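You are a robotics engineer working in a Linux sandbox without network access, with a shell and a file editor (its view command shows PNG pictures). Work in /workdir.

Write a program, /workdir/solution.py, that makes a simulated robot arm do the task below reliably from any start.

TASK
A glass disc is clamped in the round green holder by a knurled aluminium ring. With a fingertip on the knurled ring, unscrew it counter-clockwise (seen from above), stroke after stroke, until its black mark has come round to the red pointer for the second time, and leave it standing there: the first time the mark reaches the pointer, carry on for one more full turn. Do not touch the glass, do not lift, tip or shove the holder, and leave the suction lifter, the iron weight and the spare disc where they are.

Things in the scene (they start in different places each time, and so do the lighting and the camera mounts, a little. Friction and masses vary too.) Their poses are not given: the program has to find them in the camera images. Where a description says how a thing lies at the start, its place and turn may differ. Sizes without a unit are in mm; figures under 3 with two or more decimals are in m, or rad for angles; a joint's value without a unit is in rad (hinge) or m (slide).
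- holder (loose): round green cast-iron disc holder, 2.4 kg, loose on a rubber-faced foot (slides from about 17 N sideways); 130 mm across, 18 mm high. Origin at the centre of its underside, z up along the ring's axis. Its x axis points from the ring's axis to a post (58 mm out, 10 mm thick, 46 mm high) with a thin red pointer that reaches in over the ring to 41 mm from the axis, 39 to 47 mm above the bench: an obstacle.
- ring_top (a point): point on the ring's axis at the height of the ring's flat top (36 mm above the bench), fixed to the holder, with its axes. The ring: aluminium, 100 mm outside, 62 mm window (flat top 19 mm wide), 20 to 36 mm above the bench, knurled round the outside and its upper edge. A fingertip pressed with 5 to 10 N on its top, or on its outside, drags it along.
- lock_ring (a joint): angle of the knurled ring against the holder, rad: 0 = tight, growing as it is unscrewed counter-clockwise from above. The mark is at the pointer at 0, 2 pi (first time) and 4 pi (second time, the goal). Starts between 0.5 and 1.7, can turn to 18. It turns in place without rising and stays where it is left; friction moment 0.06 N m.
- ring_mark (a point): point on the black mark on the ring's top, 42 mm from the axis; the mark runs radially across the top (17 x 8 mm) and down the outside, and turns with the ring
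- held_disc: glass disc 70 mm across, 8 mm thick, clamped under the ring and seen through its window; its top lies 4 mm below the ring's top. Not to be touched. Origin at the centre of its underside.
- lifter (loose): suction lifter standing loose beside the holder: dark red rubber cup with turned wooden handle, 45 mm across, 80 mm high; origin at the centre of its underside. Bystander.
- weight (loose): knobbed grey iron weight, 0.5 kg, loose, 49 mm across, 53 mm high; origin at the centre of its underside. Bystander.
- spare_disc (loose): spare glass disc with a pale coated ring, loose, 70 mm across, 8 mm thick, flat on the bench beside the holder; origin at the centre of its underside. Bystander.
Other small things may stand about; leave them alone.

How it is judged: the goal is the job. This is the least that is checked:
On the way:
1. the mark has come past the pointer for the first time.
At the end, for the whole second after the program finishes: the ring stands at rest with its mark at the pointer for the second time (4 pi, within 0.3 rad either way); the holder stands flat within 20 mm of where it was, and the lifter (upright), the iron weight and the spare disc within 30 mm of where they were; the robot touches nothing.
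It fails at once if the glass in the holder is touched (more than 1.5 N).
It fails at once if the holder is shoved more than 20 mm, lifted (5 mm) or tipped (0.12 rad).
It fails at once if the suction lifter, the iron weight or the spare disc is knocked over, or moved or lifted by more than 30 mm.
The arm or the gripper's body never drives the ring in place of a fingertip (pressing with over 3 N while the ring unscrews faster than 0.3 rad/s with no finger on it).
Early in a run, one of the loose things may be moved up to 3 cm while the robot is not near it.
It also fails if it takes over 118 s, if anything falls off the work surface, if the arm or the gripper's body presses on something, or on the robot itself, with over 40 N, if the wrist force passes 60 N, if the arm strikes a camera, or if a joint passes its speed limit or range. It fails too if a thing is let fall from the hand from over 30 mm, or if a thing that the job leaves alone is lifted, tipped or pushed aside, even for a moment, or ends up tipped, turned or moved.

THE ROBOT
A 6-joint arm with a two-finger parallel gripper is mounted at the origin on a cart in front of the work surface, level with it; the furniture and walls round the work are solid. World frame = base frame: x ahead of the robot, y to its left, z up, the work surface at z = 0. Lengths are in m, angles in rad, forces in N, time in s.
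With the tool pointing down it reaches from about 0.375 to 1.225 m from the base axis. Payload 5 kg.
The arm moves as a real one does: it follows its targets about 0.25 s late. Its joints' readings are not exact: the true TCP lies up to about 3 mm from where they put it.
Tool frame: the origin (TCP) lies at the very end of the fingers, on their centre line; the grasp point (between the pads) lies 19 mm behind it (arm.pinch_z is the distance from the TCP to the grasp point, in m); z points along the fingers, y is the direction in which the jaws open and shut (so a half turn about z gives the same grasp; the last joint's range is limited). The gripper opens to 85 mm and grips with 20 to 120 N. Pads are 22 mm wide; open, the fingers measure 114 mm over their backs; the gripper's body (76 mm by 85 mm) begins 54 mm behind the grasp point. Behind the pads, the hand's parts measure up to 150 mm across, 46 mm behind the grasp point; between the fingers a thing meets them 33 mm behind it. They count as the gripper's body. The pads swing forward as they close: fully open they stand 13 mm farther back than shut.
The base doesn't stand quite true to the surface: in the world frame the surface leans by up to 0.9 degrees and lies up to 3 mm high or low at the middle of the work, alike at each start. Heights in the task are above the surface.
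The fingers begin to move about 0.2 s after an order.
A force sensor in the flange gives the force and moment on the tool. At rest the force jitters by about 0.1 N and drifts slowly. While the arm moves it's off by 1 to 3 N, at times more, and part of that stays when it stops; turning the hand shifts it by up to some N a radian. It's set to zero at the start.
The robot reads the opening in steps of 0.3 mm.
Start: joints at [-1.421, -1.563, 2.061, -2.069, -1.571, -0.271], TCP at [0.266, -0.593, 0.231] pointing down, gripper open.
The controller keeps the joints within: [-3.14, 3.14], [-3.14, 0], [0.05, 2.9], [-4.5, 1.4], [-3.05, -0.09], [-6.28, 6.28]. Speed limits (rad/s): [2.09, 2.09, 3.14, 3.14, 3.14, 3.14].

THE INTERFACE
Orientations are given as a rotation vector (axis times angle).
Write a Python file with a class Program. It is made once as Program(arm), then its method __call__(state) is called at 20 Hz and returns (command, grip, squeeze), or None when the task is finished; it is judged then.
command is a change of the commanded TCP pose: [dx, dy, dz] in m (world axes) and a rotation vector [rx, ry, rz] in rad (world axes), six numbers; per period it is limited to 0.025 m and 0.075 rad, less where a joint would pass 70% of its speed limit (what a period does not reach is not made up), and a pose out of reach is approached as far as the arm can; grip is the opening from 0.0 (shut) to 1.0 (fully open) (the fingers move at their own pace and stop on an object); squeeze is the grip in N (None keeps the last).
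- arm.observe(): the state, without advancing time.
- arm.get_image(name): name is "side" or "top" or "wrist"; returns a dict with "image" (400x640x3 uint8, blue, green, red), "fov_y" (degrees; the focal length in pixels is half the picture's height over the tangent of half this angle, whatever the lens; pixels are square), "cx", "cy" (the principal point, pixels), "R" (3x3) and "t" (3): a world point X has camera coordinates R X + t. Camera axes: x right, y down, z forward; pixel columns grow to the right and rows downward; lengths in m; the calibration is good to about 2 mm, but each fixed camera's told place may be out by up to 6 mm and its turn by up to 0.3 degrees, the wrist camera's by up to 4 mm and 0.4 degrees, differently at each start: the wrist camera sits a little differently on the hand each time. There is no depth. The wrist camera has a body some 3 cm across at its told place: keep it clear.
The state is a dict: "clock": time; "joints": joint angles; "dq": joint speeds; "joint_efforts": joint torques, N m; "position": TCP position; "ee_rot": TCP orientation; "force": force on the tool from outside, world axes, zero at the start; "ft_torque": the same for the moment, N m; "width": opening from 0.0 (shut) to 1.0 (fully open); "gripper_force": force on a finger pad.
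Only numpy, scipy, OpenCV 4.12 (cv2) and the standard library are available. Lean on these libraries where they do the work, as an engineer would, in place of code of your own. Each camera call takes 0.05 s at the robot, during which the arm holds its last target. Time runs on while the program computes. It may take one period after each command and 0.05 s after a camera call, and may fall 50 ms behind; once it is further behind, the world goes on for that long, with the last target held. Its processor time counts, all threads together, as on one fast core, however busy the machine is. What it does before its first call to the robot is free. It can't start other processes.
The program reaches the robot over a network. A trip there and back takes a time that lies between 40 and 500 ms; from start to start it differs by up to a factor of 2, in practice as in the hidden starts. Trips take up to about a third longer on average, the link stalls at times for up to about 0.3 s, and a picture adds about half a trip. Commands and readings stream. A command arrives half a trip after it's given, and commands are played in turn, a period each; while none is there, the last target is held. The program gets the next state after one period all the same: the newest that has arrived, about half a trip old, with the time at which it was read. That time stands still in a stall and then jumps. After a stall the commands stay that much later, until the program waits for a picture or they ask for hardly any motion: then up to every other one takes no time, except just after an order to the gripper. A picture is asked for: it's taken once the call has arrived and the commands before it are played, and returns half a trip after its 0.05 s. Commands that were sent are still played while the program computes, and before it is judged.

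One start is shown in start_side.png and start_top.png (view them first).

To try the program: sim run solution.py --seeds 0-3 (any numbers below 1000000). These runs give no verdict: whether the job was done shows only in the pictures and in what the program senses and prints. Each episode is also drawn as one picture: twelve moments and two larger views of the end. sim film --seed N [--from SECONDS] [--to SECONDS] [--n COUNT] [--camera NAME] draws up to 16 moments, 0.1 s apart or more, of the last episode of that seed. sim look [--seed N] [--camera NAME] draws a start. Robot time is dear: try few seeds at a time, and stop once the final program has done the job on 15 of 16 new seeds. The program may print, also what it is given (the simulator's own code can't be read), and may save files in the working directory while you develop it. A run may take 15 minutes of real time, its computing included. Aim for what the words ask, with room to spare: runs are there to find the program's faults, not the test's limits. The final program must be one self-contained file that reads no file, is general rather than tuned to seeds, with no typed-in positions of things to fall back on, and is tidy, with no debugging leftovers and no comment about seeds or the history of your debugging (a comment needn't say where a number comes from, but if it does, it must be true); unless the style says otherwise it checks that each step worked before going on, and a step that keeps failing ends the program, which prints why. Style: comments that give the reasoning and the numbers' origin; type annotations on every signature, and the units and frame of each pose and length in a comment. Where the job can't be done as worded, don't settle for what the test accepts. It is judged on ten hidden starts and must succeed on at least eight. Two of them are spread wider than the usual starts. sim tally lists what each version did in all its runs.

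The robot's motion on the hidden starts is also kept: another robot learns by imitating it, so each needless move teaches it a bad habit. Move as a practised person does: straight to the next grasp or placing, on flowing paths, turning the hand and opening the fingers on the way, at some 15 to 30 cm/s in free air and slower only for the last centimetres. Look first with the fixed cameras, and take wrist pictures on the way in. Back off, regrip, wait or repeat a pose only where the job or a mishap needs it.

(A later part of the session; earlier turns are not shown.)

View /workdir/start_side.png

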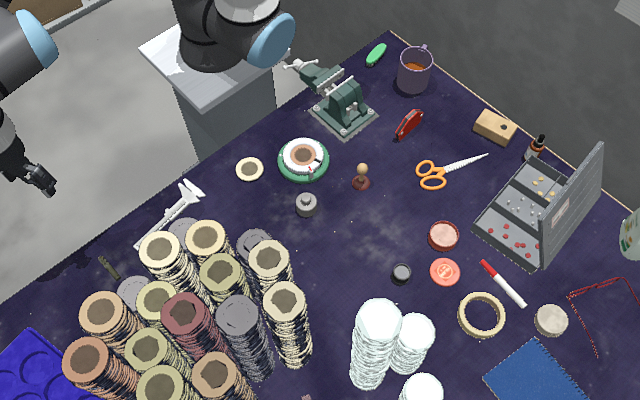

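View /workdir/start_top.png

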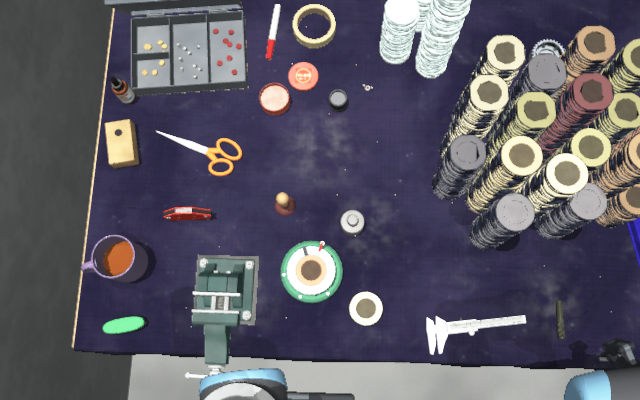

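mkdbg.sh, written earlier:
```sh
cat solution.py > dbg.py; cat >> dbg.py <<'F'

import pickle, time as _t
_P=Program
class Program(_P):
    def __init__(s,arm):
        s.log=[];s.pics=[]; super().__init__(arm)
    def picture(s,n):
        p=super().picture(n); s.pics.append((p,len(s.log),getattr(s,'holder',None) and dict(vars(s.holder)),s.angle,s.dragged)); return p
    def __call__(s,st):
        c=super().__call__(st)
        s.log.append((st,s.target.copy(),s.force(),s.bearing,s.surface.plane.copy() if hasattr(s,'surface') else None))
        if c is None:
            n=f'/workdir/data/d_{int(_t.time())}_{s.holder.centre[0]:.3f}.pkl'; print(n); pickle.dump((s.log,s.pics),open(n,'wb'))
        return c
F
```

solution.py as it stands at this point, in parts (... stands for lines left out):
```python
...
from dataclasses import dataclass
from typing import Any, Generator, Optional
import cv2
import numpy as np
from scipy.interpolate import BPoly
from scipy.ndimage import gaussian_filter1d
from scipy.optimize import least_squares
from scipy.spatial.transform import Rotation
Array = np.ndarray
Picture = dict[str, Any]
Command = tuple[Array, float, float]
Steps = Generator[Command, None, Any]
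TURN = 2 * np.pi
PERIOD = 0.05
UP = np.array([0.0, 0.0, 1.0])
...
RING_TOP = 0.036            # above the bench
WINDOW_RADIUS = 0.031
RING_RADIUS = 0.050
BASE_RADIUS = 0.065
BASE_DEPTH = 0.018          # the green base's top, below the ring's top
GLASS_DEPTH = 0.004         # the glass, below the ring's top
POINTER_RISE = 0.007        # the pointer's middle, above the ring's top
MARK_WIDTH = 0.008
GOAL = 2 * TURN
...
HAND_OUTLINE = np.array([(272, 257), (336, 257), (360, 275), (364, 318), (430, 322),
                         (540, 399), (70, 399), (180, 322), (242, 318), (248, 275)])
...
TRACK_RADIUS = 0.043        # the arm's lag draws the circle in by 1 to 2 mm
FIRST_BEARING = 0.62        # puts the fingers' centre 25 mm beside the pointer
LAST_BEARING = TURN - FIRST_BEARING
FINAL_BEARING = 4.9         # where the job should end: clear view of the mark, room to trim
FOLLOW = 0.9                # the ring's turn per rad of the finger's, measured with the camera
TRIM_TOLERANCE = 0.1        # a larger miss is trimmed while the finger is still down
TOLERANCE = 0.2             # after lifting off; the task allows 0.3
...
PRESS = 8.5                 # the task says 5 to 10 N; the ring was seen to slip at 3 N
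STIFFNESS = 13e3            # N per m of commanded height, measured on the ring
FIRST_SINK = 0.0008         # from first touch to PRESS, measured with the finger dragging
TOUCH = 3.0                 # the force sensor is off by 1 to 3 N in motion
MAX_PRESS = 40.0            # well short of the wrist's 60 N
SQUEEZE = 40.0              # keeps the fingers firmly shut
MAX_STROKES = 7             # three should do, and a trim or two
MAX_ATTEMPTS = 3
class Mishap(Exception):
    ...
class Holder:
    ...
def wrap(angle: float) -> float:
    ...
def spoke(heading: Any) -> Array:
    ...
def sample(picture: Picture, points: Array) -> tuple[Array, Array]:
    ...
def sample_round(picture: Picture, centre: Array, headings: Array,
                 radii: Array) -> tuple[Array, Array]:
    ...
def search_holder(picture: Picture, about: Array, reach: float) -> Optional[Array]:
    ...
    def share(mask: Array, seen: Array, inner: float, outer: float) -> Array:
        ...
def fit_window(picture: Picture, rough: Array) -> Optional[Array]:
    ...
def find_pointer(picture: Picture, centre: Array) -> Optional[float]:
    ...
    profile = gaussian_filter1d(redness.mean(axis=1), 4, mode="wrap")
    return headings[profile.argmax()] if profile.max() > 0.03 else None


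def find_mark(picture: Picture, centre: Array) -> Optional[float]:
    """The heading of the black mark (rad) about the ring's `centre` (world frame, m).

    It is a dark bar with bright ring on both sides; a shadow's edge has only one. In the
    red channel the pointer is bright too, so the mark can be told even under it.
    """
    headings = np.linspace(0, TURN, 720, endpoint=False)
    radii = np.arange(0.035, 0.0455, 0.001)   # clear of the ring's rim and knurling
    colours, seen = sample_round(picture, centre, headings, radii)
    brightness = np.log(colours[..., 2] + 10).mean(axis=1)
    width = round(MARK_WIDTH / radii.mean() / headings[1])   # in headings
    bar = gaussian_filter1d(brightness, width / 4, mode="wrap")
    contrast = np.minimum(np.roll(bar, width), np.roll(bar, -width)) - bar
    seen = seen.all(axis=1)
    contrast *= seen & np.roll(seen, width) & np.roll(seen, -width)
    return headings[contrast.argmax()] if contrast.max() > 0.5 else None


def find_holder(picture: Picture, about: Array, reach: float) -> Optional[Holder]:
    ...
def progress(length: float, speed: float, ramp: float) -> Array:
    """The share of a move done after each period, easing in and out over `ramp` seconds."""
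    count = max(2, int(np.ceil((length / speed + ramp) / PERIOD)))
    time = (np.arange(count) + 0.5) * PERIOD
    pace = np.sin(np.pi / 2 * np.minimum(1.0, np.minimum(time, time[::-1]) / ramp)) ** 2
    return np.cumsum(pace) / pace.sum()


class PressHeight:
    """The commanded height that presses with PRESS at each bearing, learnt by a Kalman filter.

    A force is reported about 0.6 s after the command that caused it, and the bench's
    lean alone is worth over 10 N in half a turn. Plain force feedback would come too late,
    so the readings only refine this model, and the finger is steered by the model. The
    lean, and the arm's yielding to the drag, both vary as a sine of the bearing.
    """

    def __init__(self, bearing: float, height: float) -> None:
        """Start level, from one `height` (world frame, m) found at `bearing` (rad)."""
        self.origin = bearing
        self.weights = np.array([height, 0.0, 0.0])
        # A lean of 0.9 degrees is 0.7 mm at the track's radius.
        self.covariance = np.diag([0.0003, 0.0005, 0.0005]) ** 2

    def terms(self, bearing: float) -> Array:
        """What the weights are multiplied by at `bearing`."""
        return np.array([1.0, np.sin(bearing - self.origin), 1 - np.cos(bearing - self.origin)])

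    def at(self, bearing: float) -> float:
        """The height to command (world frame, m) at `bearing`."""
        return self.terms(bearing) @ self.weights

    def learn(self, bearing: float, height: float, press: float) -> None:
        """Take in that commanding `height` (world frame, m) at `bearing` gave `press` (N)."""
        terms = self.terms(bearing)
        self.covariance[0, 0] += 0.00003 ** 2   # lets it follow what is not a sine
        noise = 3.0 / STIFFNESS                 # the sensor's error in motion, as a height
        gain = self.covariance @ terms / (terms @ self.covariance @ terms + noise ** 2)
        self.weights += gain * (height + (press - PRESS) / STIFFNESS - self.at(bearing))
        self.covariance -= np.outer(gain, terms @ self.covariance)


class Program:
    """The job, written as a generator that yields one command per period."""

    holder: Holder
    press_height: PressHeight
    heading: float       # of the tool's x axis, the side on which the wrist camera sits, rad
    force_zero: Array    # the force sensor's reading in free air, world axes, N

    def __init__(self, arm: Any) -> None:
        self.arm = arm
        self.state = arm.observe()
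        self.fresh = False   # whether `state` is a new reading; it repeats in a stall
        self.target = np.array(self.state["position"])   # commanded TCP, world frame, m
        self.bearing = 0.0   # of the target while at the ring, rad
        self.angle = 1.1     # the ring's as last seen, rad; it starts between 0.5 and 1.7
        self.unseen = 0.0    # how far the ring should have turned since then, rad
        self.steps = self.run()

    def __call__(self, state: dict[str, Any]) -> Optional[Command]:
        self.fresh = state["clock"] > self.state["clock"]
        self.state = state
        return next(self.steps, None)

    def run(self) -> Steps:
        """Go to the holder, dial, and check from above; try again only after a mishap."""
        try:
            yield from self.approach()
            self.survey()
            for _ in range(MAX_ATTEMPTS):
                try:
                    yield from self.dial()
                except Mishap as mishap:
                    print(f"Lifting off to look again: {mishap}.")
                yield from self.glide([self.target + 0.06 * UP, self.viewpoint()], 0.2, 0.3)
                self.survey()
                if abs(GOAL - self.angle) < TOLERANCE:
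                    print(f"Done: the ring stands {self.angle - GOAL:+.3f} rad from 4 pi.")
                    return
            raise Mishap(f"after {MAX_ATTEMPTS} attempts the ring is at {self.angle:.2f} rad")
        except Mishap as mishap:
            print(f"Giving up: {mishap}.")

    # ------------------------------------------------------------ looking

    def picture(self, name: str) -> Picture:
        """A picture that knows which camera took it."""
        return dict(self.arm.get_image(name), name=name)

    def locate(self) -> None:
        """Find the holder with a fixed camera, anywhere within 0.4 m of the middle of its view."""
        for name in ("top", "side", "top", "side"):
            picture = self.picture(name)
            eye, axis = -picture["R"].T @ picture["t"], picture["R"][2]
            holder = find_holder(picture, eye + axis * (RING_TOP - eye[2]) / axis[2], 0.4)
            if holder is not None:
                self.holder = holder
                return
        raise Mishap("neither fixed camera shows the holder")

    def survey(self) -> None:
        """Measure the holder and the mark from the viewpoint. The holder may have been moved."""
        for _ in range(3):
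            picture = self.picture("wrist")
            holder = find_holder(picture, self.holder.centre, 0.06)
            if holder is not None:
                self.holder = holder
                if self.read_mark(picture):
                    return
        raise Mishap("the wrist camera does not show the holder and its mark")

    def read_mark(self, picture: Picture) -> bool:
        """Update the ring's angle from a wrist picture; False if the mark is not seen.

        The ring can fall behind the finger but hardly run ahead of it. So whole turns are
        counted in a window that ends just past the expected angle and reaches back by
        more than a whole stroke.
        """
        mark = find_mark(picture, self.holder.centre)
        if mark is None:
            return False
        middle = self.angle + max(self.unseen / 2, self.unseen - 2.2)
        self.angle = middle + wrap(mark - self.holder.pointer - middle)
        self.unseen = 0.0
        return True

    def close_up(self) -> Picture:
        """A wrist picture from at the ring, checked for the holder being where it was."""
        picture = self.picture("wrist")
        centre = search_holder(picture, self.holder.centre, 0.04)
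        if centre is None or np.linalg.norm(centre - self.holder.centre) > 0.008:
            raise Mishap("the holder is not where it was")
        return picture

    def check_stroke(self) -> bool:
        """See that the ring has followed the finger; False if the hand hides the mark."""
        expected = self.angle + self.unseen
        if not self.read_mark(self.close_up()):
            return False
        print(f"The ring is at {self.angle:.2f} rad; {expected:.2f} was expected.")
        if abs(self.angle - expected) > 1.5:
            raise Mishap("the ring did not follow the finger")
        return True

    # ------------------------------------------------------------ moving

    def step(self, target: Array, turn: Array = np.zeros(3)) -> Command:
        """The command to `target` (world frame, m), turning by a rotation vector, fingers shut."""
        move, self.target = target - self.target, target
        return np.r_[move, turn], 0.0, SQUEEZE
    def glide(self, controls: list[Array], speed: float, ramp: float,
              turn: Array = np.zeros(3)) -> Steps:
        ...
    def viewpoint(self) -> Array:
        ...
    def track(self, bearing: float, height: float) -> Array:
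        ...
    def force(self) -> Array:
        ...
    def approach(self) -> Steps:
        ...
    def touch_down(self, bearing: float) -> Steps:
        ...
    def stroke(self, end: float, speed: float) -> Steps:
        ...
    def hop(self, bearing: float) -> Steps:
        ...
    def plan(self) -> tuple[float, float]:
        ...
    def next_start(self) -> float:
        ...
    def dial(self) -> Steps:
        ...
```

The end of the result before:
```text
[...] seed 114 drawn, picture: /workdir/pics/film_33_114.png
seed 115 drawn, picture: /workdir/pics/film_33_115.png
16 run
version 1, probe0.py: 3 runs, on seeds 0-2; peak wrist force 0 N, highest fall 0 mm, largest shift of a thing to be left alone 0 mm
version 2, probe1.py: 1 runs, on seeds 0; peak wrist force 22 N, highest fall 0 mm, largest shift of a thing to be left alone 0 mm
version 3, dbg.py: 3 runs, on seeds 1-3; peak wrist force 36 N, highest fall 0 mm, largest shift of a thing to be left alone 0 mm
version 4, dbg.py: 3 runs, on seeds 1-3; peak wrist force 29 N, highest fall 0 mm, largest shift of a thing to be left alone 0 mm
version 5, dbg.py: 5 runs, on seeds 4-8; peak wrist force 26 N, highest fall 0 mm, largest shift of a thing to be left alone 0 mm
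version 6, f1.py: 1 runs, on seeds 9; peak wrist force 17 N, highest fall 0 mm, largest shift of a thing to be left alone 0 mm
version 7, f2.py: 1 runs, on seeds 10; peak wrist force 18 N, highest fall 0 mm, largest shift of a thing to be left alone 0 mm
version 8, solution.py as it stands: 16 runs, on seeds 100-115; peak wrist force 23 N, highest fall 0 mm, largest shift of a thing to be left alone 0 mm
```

```bash
cd /workdir; python3 - <<'E'
import cv2,numpy as np
ims=[]
for s in range(100,116):
    im=cv2.imread(f'pics/film_33_{s}.png')[675:,:600]; im=cv2.resize(im,(480,360),interpolation=cv2.INTER_AREA); cv2.putText(im,str(s),(10,340),0,1,(0,255,255),2); ims.append(im)
cv2.imwrite('m.png',np.vstack([np.hstack(ims[i:i+4]) for i in range(0,16,4)]))
E
sh mkdbg.sh; mv data/d_* old/; sim run dbg.py --seeds 103,106,108 || true
```

View /workdir/m.png

```text
seed 103: ran (24.62 s, 0.08 s of it while the program computed)
  peaks (forces smoothed over 0.04 s; joint_speed as a share of its limit): {'wrist_N': 16.01, 'joint_speed': 0.26}
  printed:
    The ring is at 5.43 rad; 5.34 was expected.
    The ring is at 12.52 rad; 12.57 was expected.
    Giving up: the wrist camera does not show the holder and its mark.
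    /workdir/data/d_1799214706_0.549.pkl
seed 106: ran (22.13 s, 0.07 s of it while the program computed)
  peaks (forces smoothed over 0.04 s; joint_speed as a share of its limit): {'wrist_N': 19.59, 'joint_speed': 0.28}
  printed:
    The ring is at 5.91 rad; 5.83 was expected.
    The ring is at 10.41 rad; 10.45 was expected.
    Lifting off to look again: the mark is not in sight near the pointer.
    Done: the ring stands +0.026 rad from 4 pi.
    /workdir/data/d_1799214706_0.461.pkl
seed 108: ran (23.32 s, 0.06 s of it while the program computed)
  peaks (forces smoothed over 0.04 s; joint_speed as a share of its limit): {'wrist_N': 14.33, 'joint_speed': 0.26}
  printed:
    The ring is at 5.54 rad; 5.45 was expected.
    The ring is at 10.03 rad; 10.08 was expected.
    The ring is at 12.53 rad; 12.57 was expected.
    Giving up: the wrist camera does not show the holder and its mark.
    /workdir/data/d_1799214706_0.620.pkl
seed 103 drawn, picture: /workdir/pics/film_36_103.png
seed 106 drawn, picture: /workdir/pics/film_36_106.png
seed 108 drawn, picture: /workdir/pics/film_36_108.png
3 run
```

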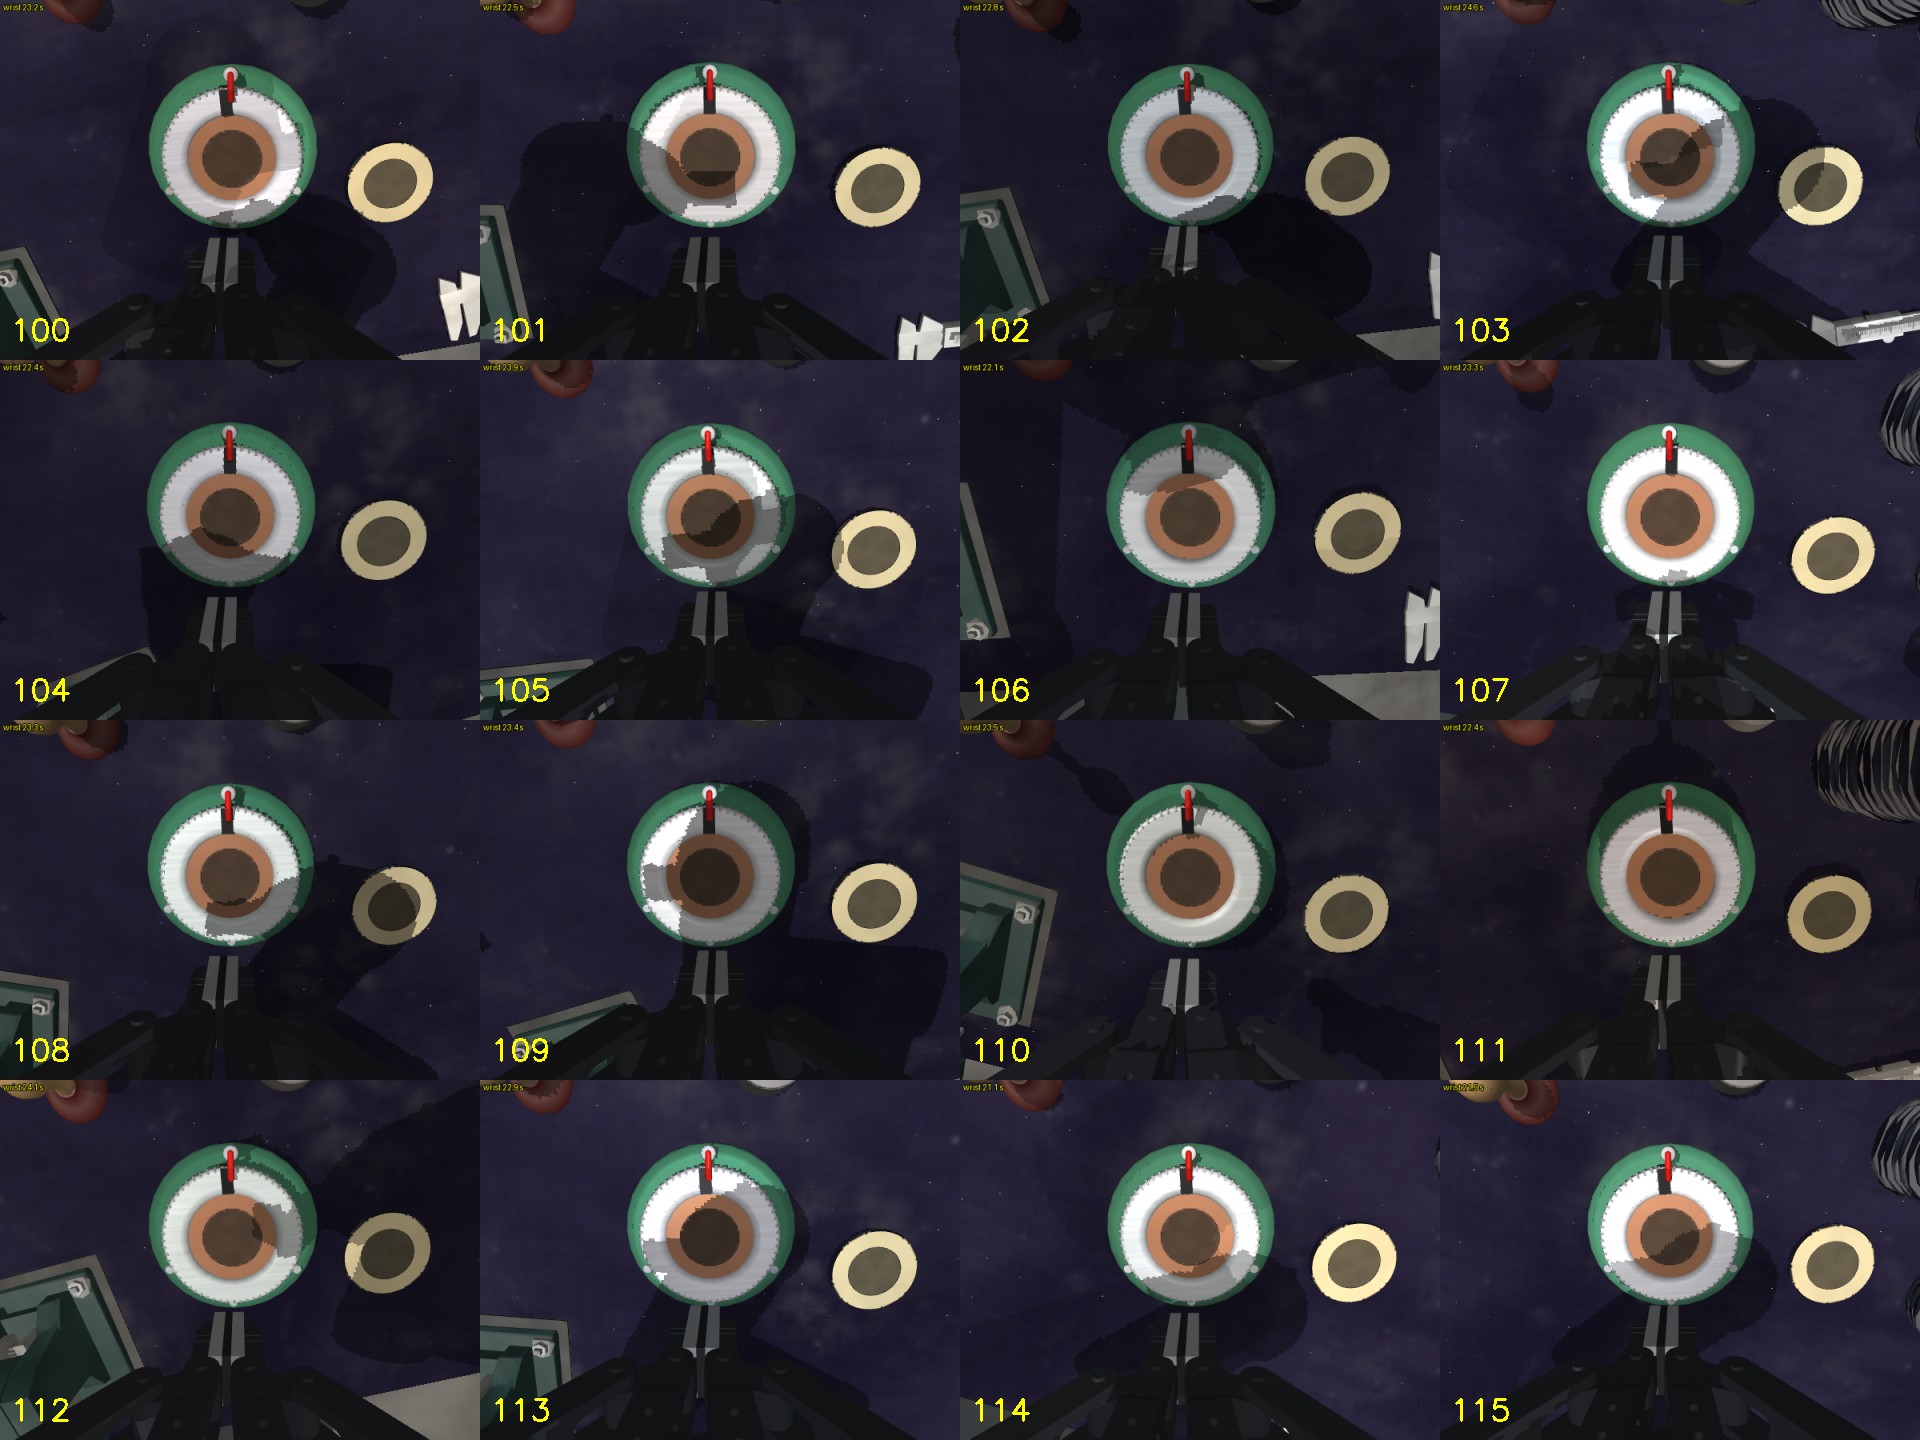

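```bash
cd /workdir; cat > t5.py <<'E'
import pickle,glob
from solution import *
def con(picture,centre,mode):
    headings = np.linspace(0, TURN, 720, endpoint=False)
    radii = np.arange(0.035, 0.0455, 0.001)
    colours, seen = sample_round(picture, centre, headings, radii)
    if mode==0: b=np.log(colours[..., 2] + 10).mean(axis=1)
    if mode==1:
        w=(colours[...,2]<1.4*colours[...,1]+10)+1e-3
        b=(np.log(colours[..., 2] + 10)*w).sum(1)/w.sum(1)
    width = round(MARK_WIDTH / radii.mean() / headings[1])
    bar = gaussian_filter1d(b, width / 4, mode="wrap")
    c = np.minimum(np.roll(bar, width), np.roll(bar, -width)) - bar
    seen = seen.all(axis=1)
    c *= seen & np.roll(seen, width) & np.roll(seen, -width)
    i=c.argmax(); far=abs(wrap(headings-headings[i]))>.35
    return round(float(c[i]),2),round(float(c[far].max()),2),round(float(headings[i]),2)
crop=[]
for f in sorted(glob.glob('data/d_*'))+sorted(glob.glob('old/d_*')):
    log,pics=pickle.load(open(f,'rb')); print(f)
    for p,i,h,a,d in pics:
        if p['name']!='wrist': continue
        H=find_holder(p,h['centre'],.06); c=H.centre if H and (i<60 or 'data' in f and i>=len(log)-1) else h['centre']
        r=con(p,c,0),con(p,c,1); e=abs(wrap(r[1][2]-h['pointer']-a-d))
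        if 'data' in f or r[1][0]<.9 or r[1][1]>.25 or i<60: print('  ',i,H is not None,*r,'err',round(e,2))
        if 'data' in f and i>300: crop.append(p['image'][:300,150:470])
while len(crop)%5: crop.append(crop[0]*0)
cv2.imwrite('m.png',np.vstack([np.hstack(crop[i:i+5]) for i in range(0,len(crop),5)]))
E
python3 t5.py
```

View /workdir/m.png

```text
data/d_1799214706_0.461.pkl
   47 True (0.91, 0.06, 1.28) (0.91, 0.04, 1.28) err 0.24
   66 False (0.01, -0.0, 6.14) (0.01, -0.0, 6.13) err 1.44
   216 False (0.81, -0.0, 5.85) (0.81, -0.0, 5.85) err 0.08
   299 True (0.78, 0.05, 4.07) (0.78, 0.04, 4.07) err 0.03
   338 True (0.37, 0.01, 6.22) (0.52, 0.01, 6.24) err 0.02
   355 True (0.75, 0.01, 6.25) (0.92, 0.01, 6.24) err 0.02
data/d_1799214706_0.549.pkl
   47 True (0.66, 0.03, 0.72) (0.66, 0.03, 0.72) err 0.29
   65 False (0.04, 0.0, 6.21) (0.02, 0.0, 0.0) err 0.72
   218 False (1.08, -0.0, 5.34) (1.08, -0.0, 5.34) err 0.09
   301 True (0.02, 0.01, 4.87) (0.02, 0.01, 4.87) err 1.27
   345 True (0.96, 0.01, 6.15) (1.0, 0.01, 6.15) err 0.05
   362 True (0.45, 0.05, 6.22) (0.63, 0.05, 6.22) err 0.07
   362 True (0.47, 0.14, 6.23) (0.63, 0.14, 6.22) err 0.06
   362 True (0.47, 0.12, 6.23) (0.63, 0.12, 6.22) err 0.07
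data/d_1799214706_0.620.pkl
   56 True (0.75, 0.09, 1.09) (0.75, 0.08, 1.09) err 0.18
   75 False (0.03, 0.01, 0.17) (0.02, 0.01, 0.17) err 0.92
   231 False (1.03, -0.0, 5.72) (1.03, -0.0, 5.72) err 0.09
   314 True (1.08, 0.05, 3.93) (1.08, 0.02, 3.93) err 0.05
   357 True (0.74, 0.02, 0.15) (0.89, 0.02, 0.17) err 0.01
   375 True (0.3, 0.01, 0.21) (0.46, 0.01, 0.21) err 0.06
   375 True (0.33, 0.03, 0.22) (0.47, 0.03, 0.21) err 0.06
   375 True (0.32, 0.03, 0.22) (0.45, 0.03, 0.21) err 0.06
old/d_1799214070_0.508.pkl
   47 True (0.69, 0.01, 1.07) (0.69, 0.01, 1.07) err 0.27
   65 False (0.02, 0.01, 0.0) (0.02, 0.01, 0.02) err 1.05
   308 True (0.01, 0.01, 0.17) (0.01, 0.01, 4.88) err 0.68
   324 True (0.02, 0.01, 2.44) (0.04, 0.02, 0.23) err 2.32
   416 True (0.02, 0.01, 2.47) (0.02, 0.01, 2.47) err 1.09
   433 True (1.12, 0.26, 3.53) (1.12, 0.26, 3.53) err 0.01
   507 True (0.02, 0.01, 2.5) (0.02, 0.01, 2.5) err 1.1
old/d_1799214074_0.597.pkl
   56 True (0.95, 0.13, 1.37) (0.95, 0.09, 1.37) err 0.58
   73 True (0.04, 0.01, 0.63) (0.04, 0.01, 0.63) err 0.74
   304 True (0.17, 0.02, 5.93) (0.12, 0.02, 5.9) err 2.18
   337 True (0.07, 0.03, 0.74) (0.07, 0.02, 0.74) err 1.69
   466 True (0.78, 0.2, 5.52) (0.78, 0.12, 5.52) err 0.48
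   484 False (0.0, -0.0, 0.49) (0.0, -0.0, 0.5) err 0.79
old/d_1799214075_0.540.pkl
   54 True (1.02, 0.05, 0.75) (1.02, 0.05, 0.75) err 0.44
   72 False (0.08, 0.01, 0.11) (0.06, 0.01, 0.12) err 0.63
   239 False (0.03, -0.0, 5.75) (0.03, -0.0, 5.75) err 0.02
   442 True (0.07, 0.01, 0.13) (0.06, 0.01, 0.13) err 2.63
   458 True (0.06, 0.01, 0.14) (0.05, 0.01, 0.14) err 2.64
   475 True (0.09, 0.01, 0.12) (0.08, 0.01, 0.12) err 3.02
   635 True (0.54, 0.01, 0.09) (0.83, 0.01, 0.09) err 0.01
old/d_1799214244_0.508.pkl
   46 True (0.77, 0.02, 1.07) (0.77, 0.02, 1.07) err 0.27
   65 False (0.02, 0.01, 0.0) (0.02, 0.01, 0.03) err 1.04
old/d_1799214245_0.540.pkl
   54 True (1.01, 0.05, 0.75) (1.01, 0.05, 0.75) err 0.44
   73 False (0.08, 0.01, 0.11) (0.06, 0.01, 0.12) err 0.63
   310 True (0.09, 0.01, 0.11) (0.08, 0.01, 0.12) err 2.45
   389 True (0.55, 0.01, 0.06) (0.81, 0.01, 0.07) err 0.06
old/d_1799214249_0.597.pkl
   56 True (0.93, 0.13, 1.37) (0.93, 0.1, 1.37) err 0.58
   74 True (0.02, 0.01, 5.65) (0.01, 0.01, 5.62) err 2.03
old/d_1799214351_0.593.pkl
   55 True (1.3, 0.1, 1.68) (1.3, 0.1, 1.68) err 0.56
   74 True (0.07, 0.01, 0.03) (0.03, 0.01, 0.03) err 1.65
   199 False (0.36, -0.0, 5.95) (0.36, -0.0, 5.95) err 0.01
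old/d_1799214352_0.462.pkl
   52 True (1.23, 0.01, 0.65) (1.23, 0.01, 0.65) err 0.14
   71 False (0.06, -0.0, 5.98) (0.04, -0.0, 5.98) err 0.96
old/d_1799214353_0.521.pkl
   51 True (1.24, 0.06, 0.28) (1.24, 0.06, 0.28) err 0.54
   70 False (0.01, -0.0, 4.91) (0.01, -0.0, 4.91) err 1.65
   308 True (0.08, 0.0, 5.98) (0.03, 0.0, 5.99) err 2.84
old/d_1799214353_0.542.pkl
   53 True (1.32, 0.01, 1.72) (1.32, 0.01, 1.72) err 0.6
   72 True (0.12, 0.01, 5.88) (0.12, 0.01, 5.88) err 2.12
old/d_1799214380_0.489.pkl
   50 True (1.0, 0.07, 0.65) (1.0, 0.07, 0.65) err 0.28
   69 False (0.03, 0.0, 5.82) (0.03, 0.02, 6.13) err 0.8
   297 True (0.11, 0.03, 6.13) (0.05, 0.03, 6.16) err 2.66
   358 True (0.56, 0.07, 6.07) (0.8, 0.07, 6.11) err 0.05
old/d_1799214489_0.539.pkl
   52 True (0.74, 0.03, 1.32) (0.74, 0.01, 1.32) err 0.22
   69 False (0.04, 0.01, 0.37) (0.01, 0.01, 5.65) err 1.95
   232 False (0.7, -0.0, 5.9) (0.7, -0.0, 5.9) err 0.04
   315 True (0.15, 0.0, 0.44) (0.08, 0.0, 0.45) err 2.58
   375 True (0.62, 0.01, 0.4) (0.81, 0.01, 0.42) err 0.03
old/d_1799214528_0.524.pkl
   53 True (1.4, 0.05, 0.58) (1.4, 0.01, 0.58) err 0.42
   75 False (0.05, -0.0, 6.17) (0.02, -0.0, 6.18) err 0.68
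   498 True (0.1, 0.01, 6.2) (0.03, 0.01, 6.22) err 2.85
```

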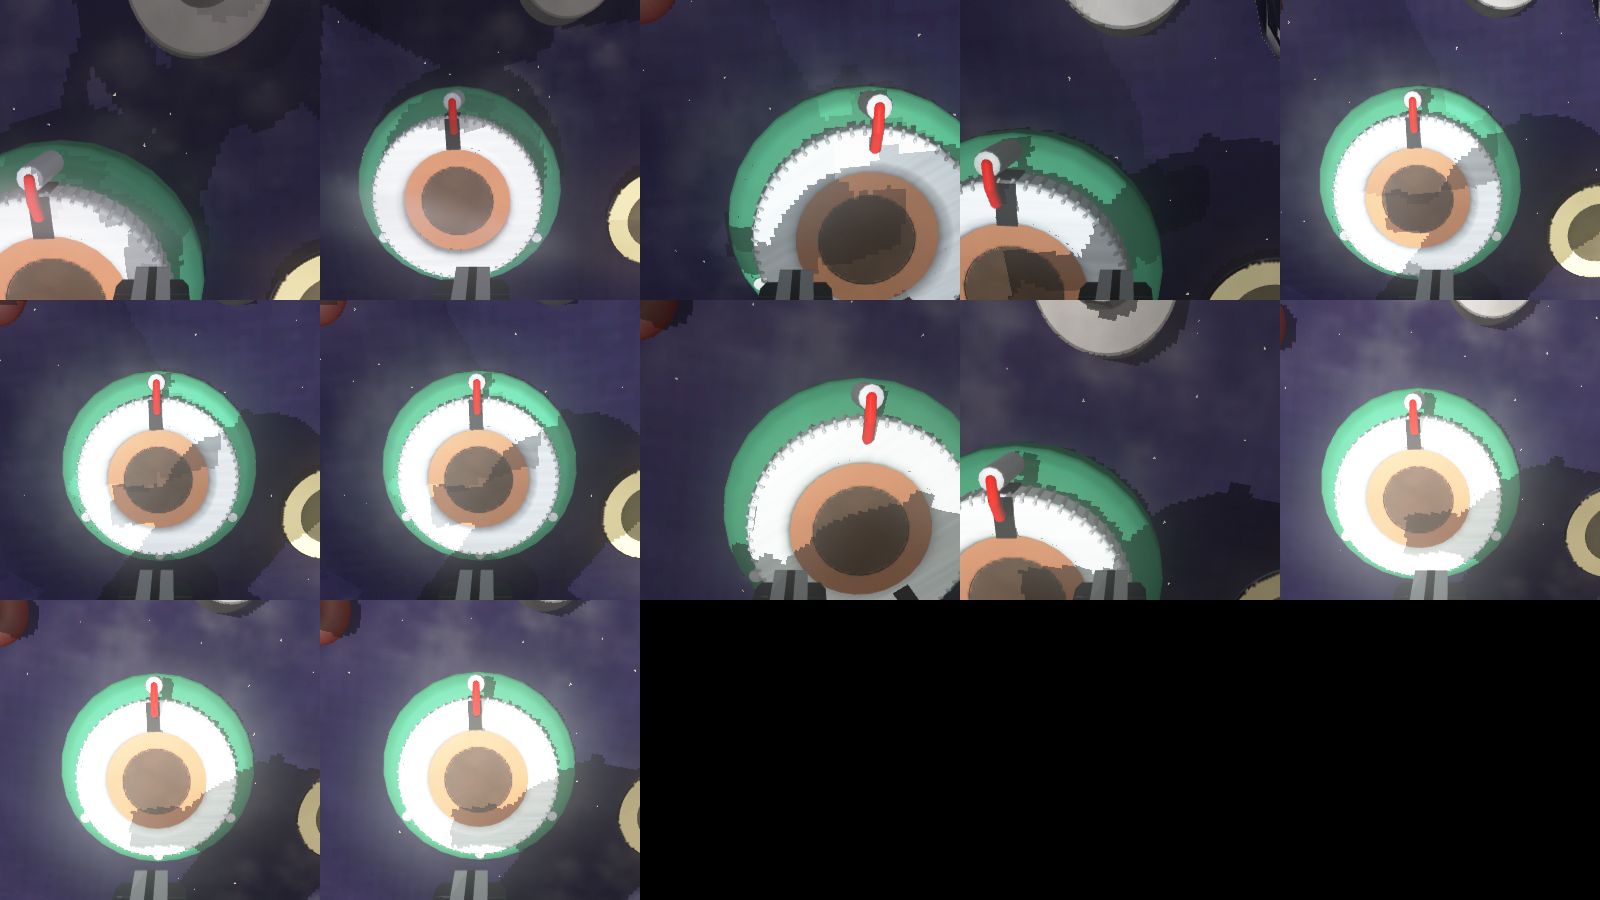

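```bash
cd /workdir; python3 - <<'E'
s=open('solution.py').read()
def rep(a,b):
    global s
    assert s.count(a)==1,a
    s=s.replace(a,b)
def between(a,b,new):
    global s
    i=s.index(a); j=s.index(b,i) if b else len(s)
    s=s[:i]+new+s[j:]
rep('''a shadow's edge has only one. In the
    red channel the pointer is bright too, so the mark can be told even under it.
''','''a shadow's edge has only one. The
    pointer's red pixels are left out, so the mark can be told even where it lies under it.
''')
rep('''    brightness = np.log(colours[..., 2] + 10).mean(axis=1)
''','''    _, green, red = cv2.split(colours)
    weights = np.where(red < 1.2 * green + 10, 1.0, 0.001)
    brightness = np.average(np.log(red + 10), axis=1, weights=weights)
''')
rep('''    return headings[contrast.argmax()] if contrast.max() > 0.5 else None''','''    # In wrist pictures the mark scores about 1, in glare half that; shadows mostly under 0.15.
    return headings[contrast.argmax()] if contrast.max() > 0.3 else None''')
rep('''            if holder is not None:
                self.holder = holder
                if self.read_mark(picture):
                    return
''','''            if holder is None:
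                continue
            self.holder = holder
            angle = self.read_angle(picture)
            if angle is not None:
                self.angle, self.unseen = angle, 0.0
                return
''')
rep('''    def read_mark(self, picture: Picture) -> bool:
        """Update the ring's angle from a wrist picture; False if the mark is not seen.''','''    def read_angle(self, picture: Picture) -> Optional[float]:
        """The ring's angle (rad, whole turns included) if the wrist picture shows the mark.''')
between("        if mark is None:\n","    def close_up",'''        if mark is None:
            return None
        middle = self.angle + max(self.unseen / 2, self.unseen - 2.2)
        return middle + wrap(mark - self.holder.pointer - middle)

''')
between("        if not self.read_mark(self.close_up())","    # ------------------------------------------------------------ moving",'''        angle = self.read_angle(self.close_up())
        if angle is None:
            return False
        print(f"The ring is at {angle:.2f} rad; {expected:.2f} was expected.")
        # A surprise is not believed from this partial view; the view from above settles it.
        if abs(angle - expected) > 0.7:
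            raise Mishap("the ring seems not to have followed the finger")
        self.angle, self.unseen = angle, 0.0
        return True

''')
open('solution.py','w').write(s)
E
awk 'length>100' solution.py; grep -n read_mark solution.py
cat > t6.py <<'E'
import pickle,glob,re
src=open('solution.py').read().replace("return headings[contrast.argmax()] if contrast.max() > 0.3 else None","return contrast.max(),headings[contrast.argmax()]"); exec(src)
hit=[];miss=[]
for f in glob.glob('data/d_*')+glob.glob('old/d_*'):
    log,pics=pickle.load(open(f,'rb'))
    for p,i,h,a,d in pics:
        if p['name']!='wrist': continue
        H=find_holder(p,h['centre'],.06); c=H.centre if H and i<60 else h['centre']
        s,m=find_mark(p,c); (hit if s>.3 else miss).append(round(float(s),2))
print(len(hit),sorted(hit)[:12],len(miss),sorted(miss)[-8:])
E
python3 t6.py
```

```text
87 [0.36, 0.46, 0.46, 0.48, 0.53, 0.63, 0.63, 0.64, 0.66, 0.69, 0.7, 0.74] 33 [0.05, 0.06, 0.06, 0.07, 0.07, 0.07, 0.12, 0.12]
```

```bash
cd /workdir; sim run solution.py --seeds 200-215 | grep -v -e drawn -e printed: ; sim tally | tail -2; python3 - <<'E'
import cv2,numpy as np,glob
ims=[]
for s in range(200,216):
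    im=cv2.imread(glob.glob(f'pics/film_*_{s}.png')[0])[675:]; im=np.hstack([im[40:330,150:450],im[100:390,750:1050]]); cv2.putText(im,str(s),(10,280),0,1,(0,255,255),2); ims.append(cv2.resize(im,(480,232),interpolation=cv2.INTER_AREA))
cv2.imwrite('m.png',np.vstack([np.hstack(ims[i:i+4]) for i in range(0,16,4)]))
E
```

View /workdir/m.png

```text
seed 200: ran (22.57 s, 0.07 s of it while the program computed)
  peaks (forces smoothed over 0.04 s; joint_speed as a share of its limit): {'wrist_N': 17.56, 'joint_speed': 0.26}
    The ring is at 5.31 rad; 5.21 was expected.
    The ring is at 12.60 rad; 12.57 was expected.
    Done: the ring stands +0.096 rad from 4 pi.
seed 201: ran (23.37 s, 0.07 s of it while the program computed)
  peaks (forces smoothed over 0.04 s; joint_speed as a share of its limit): {'wrist_N': 17.87, 'joint_speed': 0.28}
    The ring is at 5.22 rad; 5.16 was expected.
    The ring is at 12.47 rad; 12.57 was expected.
    Done: the ring stands -0.079 rad from 4 pi.
seed 202: ran (23.71 s, 0.05 s of it while the program computed)
  peaks (forces smoothed over 0.04 s; joint_speed as a share of its limit): {'wrist_N': 16.96, 'joint_speed': 0.27}
    The ring is at 5.28 rad; 5.22 was expected.
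    The ring is at 12.51 rad; 12.57 was expected.
    Done: the ring stands -0.009 rad from 4 pi.
seed 203: ran (24.32 s, 0.07 s of it while the program computed)
  peaks (forces smoothed over 0.04 s; joint_speed as a share of its limit): {'wrist_N': 18.3, 'joint_speed': 0.27}
    The ring is at 5.72 rad; 5.60 was expected.
    The ring is at 10.23 rad; 10.26 was expected.
    The ring is at 12.53 rad; 12.57 was expected.
    Done: the ring stands +0.044 rad from 4 pi.
seed 204: ran (23.5 s, 0.07 s of it while the program computed)
  peaks (forces smoothed over 0.04 s; joint_speed as a share of its limit): {'wrist_N': 21.81, 'joint_speed': 0.28}
    The ring is at 5.74 rad; 5.67 was expected.
    The ring is at 10.24 rad; 10.28 was expected.
    The ring is at 12.56 rad; 12.57 was expected.
    Done: the ring stands +0.035 rad from 4 pi.
seed 205: ran (22.77 s, 0.07 s of it while the program computed)
  peaks (forces smoothed over 0.04 s; joint_speed as a share of its limit): {'wrist_N': 17.78, 'joint_speed': 0.24}
    The ring is at 5.68 rad; 5.56 was expected.
    The ring is at 10.25 rad; 10.22 was expected.
    The ring is at 12.68 rad; 12.57 was expected.
    The ring is at 12.61 rad; 12.57 was expected.
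    Done: the ring stands +0.017 rad from 4 pi.
seed 206: ran (21.85 s, 0.05 s of it while the program computed)
  peaks (forces smoothed over 0.04 s; joint_speed as a share of its limit): {'wrist_N': 20.25, 'joint_speed': 0.28}
    The ring is at 5.93 rad; 5.83 was expected.
    The ring is at 10.43 rad; 10.47 was expected.
    The ring is at 12.56 rad; 12.57 was expected.
    Done: the ring stands +0.052 rad from 4 pi.
seed 207: ran (22.03 s, 0.07 s of it while the program computed)
  peaks (forces smoothed over 0.04 s; joint_speed as a share of its limit): {'wrist_N': 17.29, 'joint_speed': 0.27}
    The ring is at 5.18 rad; 5.04 was expected.
    The ring is at 12.58 rad; 12.57 was expected.
    Done: the ring stands +0.035 rad from 4 pi.
seed 208: ran (22.67 s, 0.05 s of it while the program computed)
  peaks (forces smoothed over 0.04 s; joint_speed as a share of its limit): {'wrist_N': 15.34, 'joint_speed': 0.27}
    The ring is at 5.86 rad; 5.83 was expected.
    The ring is at 10.35 rad; 10.40 was expected.
    The ring is at 12.57 rad; 12.57 was expected.
    Done: the ring stands +0.000 rad from 4 pi.
seed 209: ran (22.25 s)
  peaks (forces smoothed over 0.04 s; joint_speed as a share of its limit): {'wrist_N': 18.6, 'joint_speed': 0.3}
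    The ring is at 5.83 rad; 5.83 was expected.
    The ring is at 10.29 rad; 10.37 was expected.
    The ring is at 12.58 rad; 12.57 was expected.
    Done: the ring stands +0.026 rad from 4 pi.
seed 210: ran (22.41 s, 0.07 s of it while the program computed)
  peaks (forces smoothed over 0.04 s; joint_speed as a share of its limit): {'wrist_N': 17.31, 'joint_speed': 0.27}
    The ring is at 5.88 rad; 5.83 was expected.
    The ring is at 10.43 rad; 10.42 was expected.
    The ring is at 12.55 rad; 12.57 was expected.
    Done: the ring stands +0.035 rad from 4 pi.
seed 211: ran (21.66 s, 0.05 s of it while the program computed)
  peaks (forces smoothed over 0.04 s; joint_speed as a share of its limit): {'wrist_N': 19.56, 'joint_speed': 0.25}
    The ring is at 5.97 rad; 5.83 was expected.
    The ring is at 10.52 rad; 10.51 was expected.
    The ring is at 12.64 rad; 12.57 was expected.
    Done: the ring stands +0.096 rad from 4 pi.
seed 212: ran (23.36 s, 0.06 s of it while the program computed)
  peaks (forces smoothed over 0.04 s; joint_speed as a share of its limit): {'wrist_N': 15.85, 'joint_speed': 0.26}
    The ring is at 5.61 rad; 5.66 was expected.
    The ring is at 10.12 rad; 10.15 was expected.
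    The ring is at 12.55 rad; 12.57 was expected.
    Done: the ring stands +0.026 rad from 4 pi.
seed 213: ran (22.06 s, 0.06 s of it while the program computed)
  peaks (forces smoothed over 0.04 s; joint_speed as a share of its limit): {'wrist_N': 13.98, 'joint_speed': 0.26}
    The ring is at 5.55 rad; 5.46 was expected.
    The ring is at 10.08 rad; 10.09 was expected.
    The ring is at 12.59 rad; 12.57 was expected.
    Done: the ring stands +0.044 rad from 4 pi.
seed 214: ran (23.22 s, 0.06 s of it while the program computed)
  peaks (forces smoothed over 0.04 s; joint_speed as a share of its limit): {'wrist_N': 16.74, 'joint_speed': 0.27}
    The ring is at 5.31 rad; 5.18 was expected.
    The ring is at 12.55 rad; 12.57 was expected.
    Done: the ring stands +0.000 rad from 4 pi.
seed 215: ran (22.86 s, 0.06 s of it while the program computed)
  peaks (forces smoothed over 0.04 s; joint_speed as a share of its limit): {'wrist_N': 15.07, 'joint_speed': 0.27}
    The ring is at 5.93 rad; 5.83 was expected.
    The ring is at 10.46 rad; 10.47 was expected.
    The ring is at 12.55 rad; 12.57 was expected.
    Done: the ring stands +0.026 rad from 4 pi.
16 run
version 9, dbg.py: 3 runs, on seeds 103,106,108; peak wrist force 20 N, highest fall 0 mm, largest shift of a thing to be left alone 0 mm
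version 10, solution.py as it stands: 16 runs, on seeds 200-215; peak wrist force 22 N, highest fall 0 mm, largest shift of a thing to be left alone 0 mm
```

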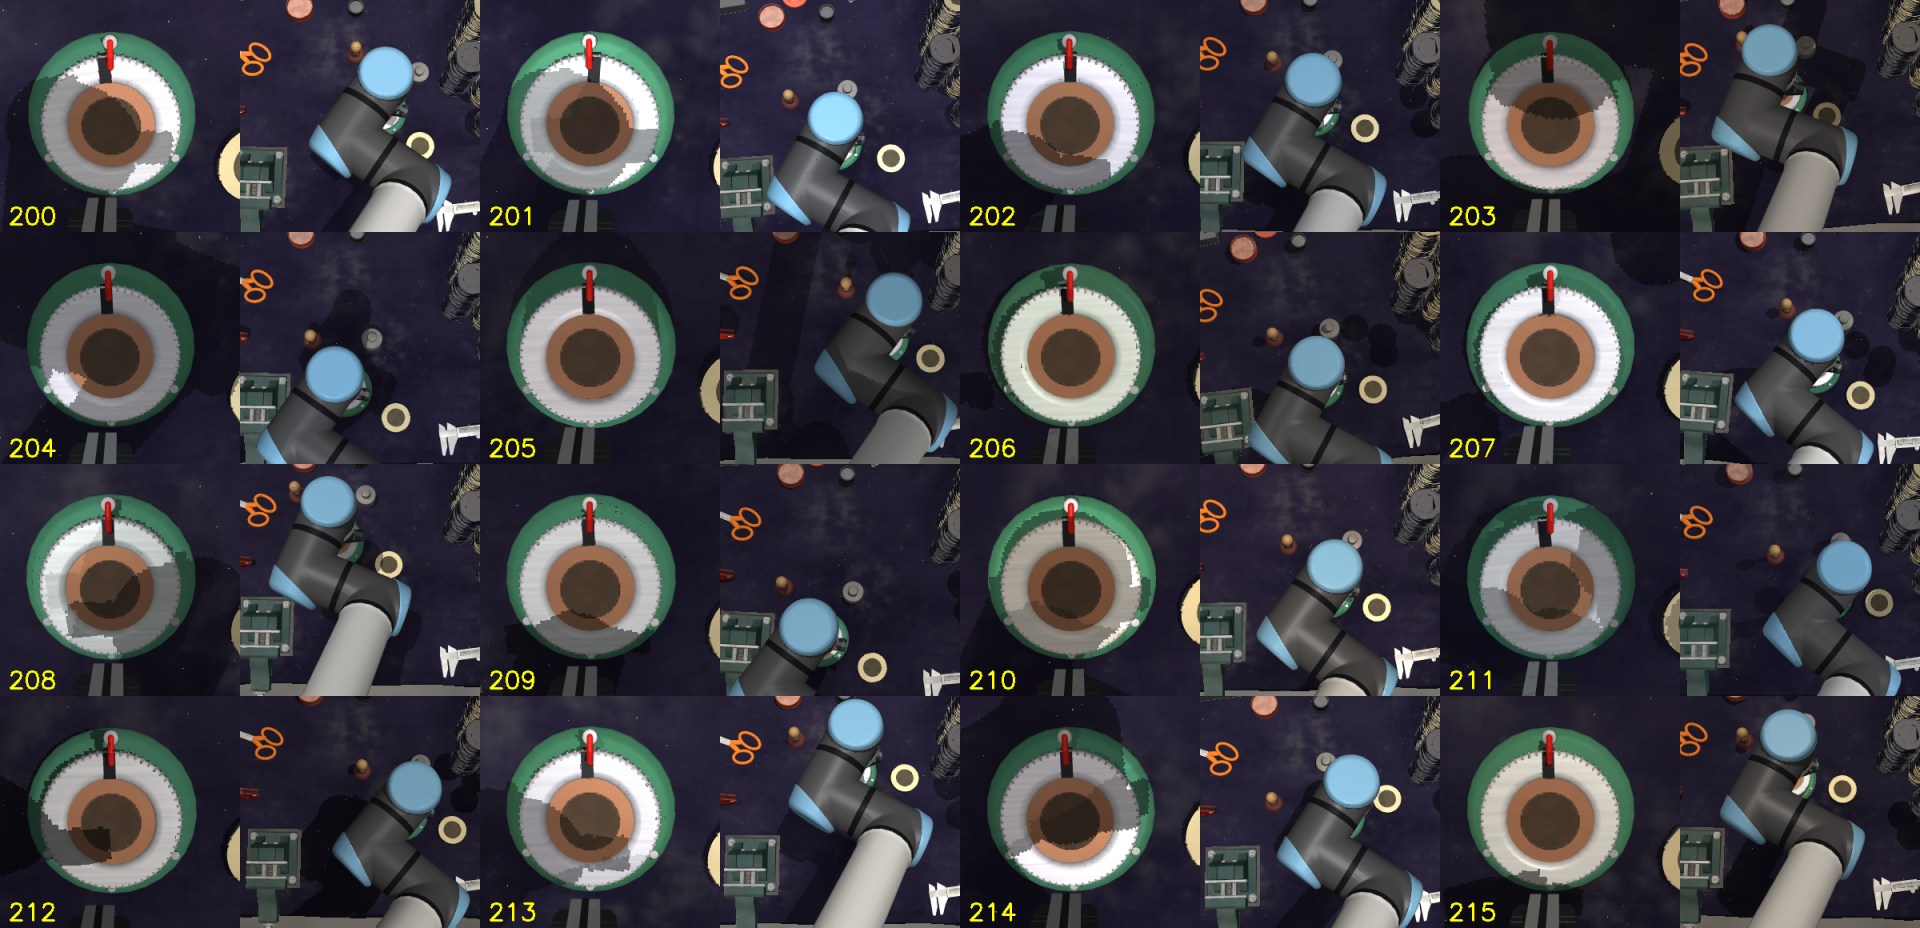

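```bash
cd /workdir; sim film --seed 204 --from 4 --to 23 --n 16 --camera wrist; cp $(ls -t pics/*.png | head -1) /tmp/f.png; rm -rf data old dbg.py f1.py f2.py probe*.py t*.py v*.py an*.py mkdbg.sh m.png m2.png __pycache__; ls
```

View /tmp/f.png

```text
picture: /workdir/pics/part_0_204.png
pics
solution.py
start_side.png
start_top.png
```

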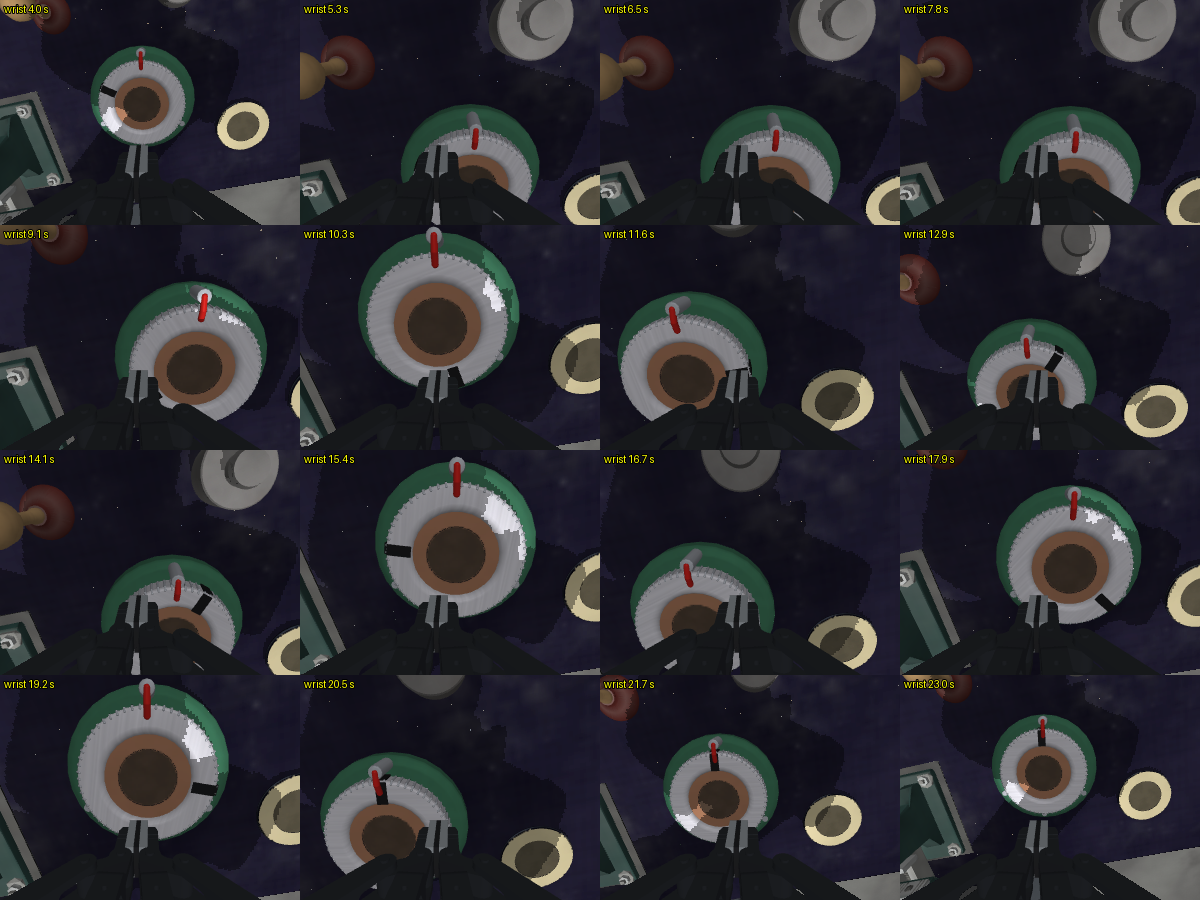

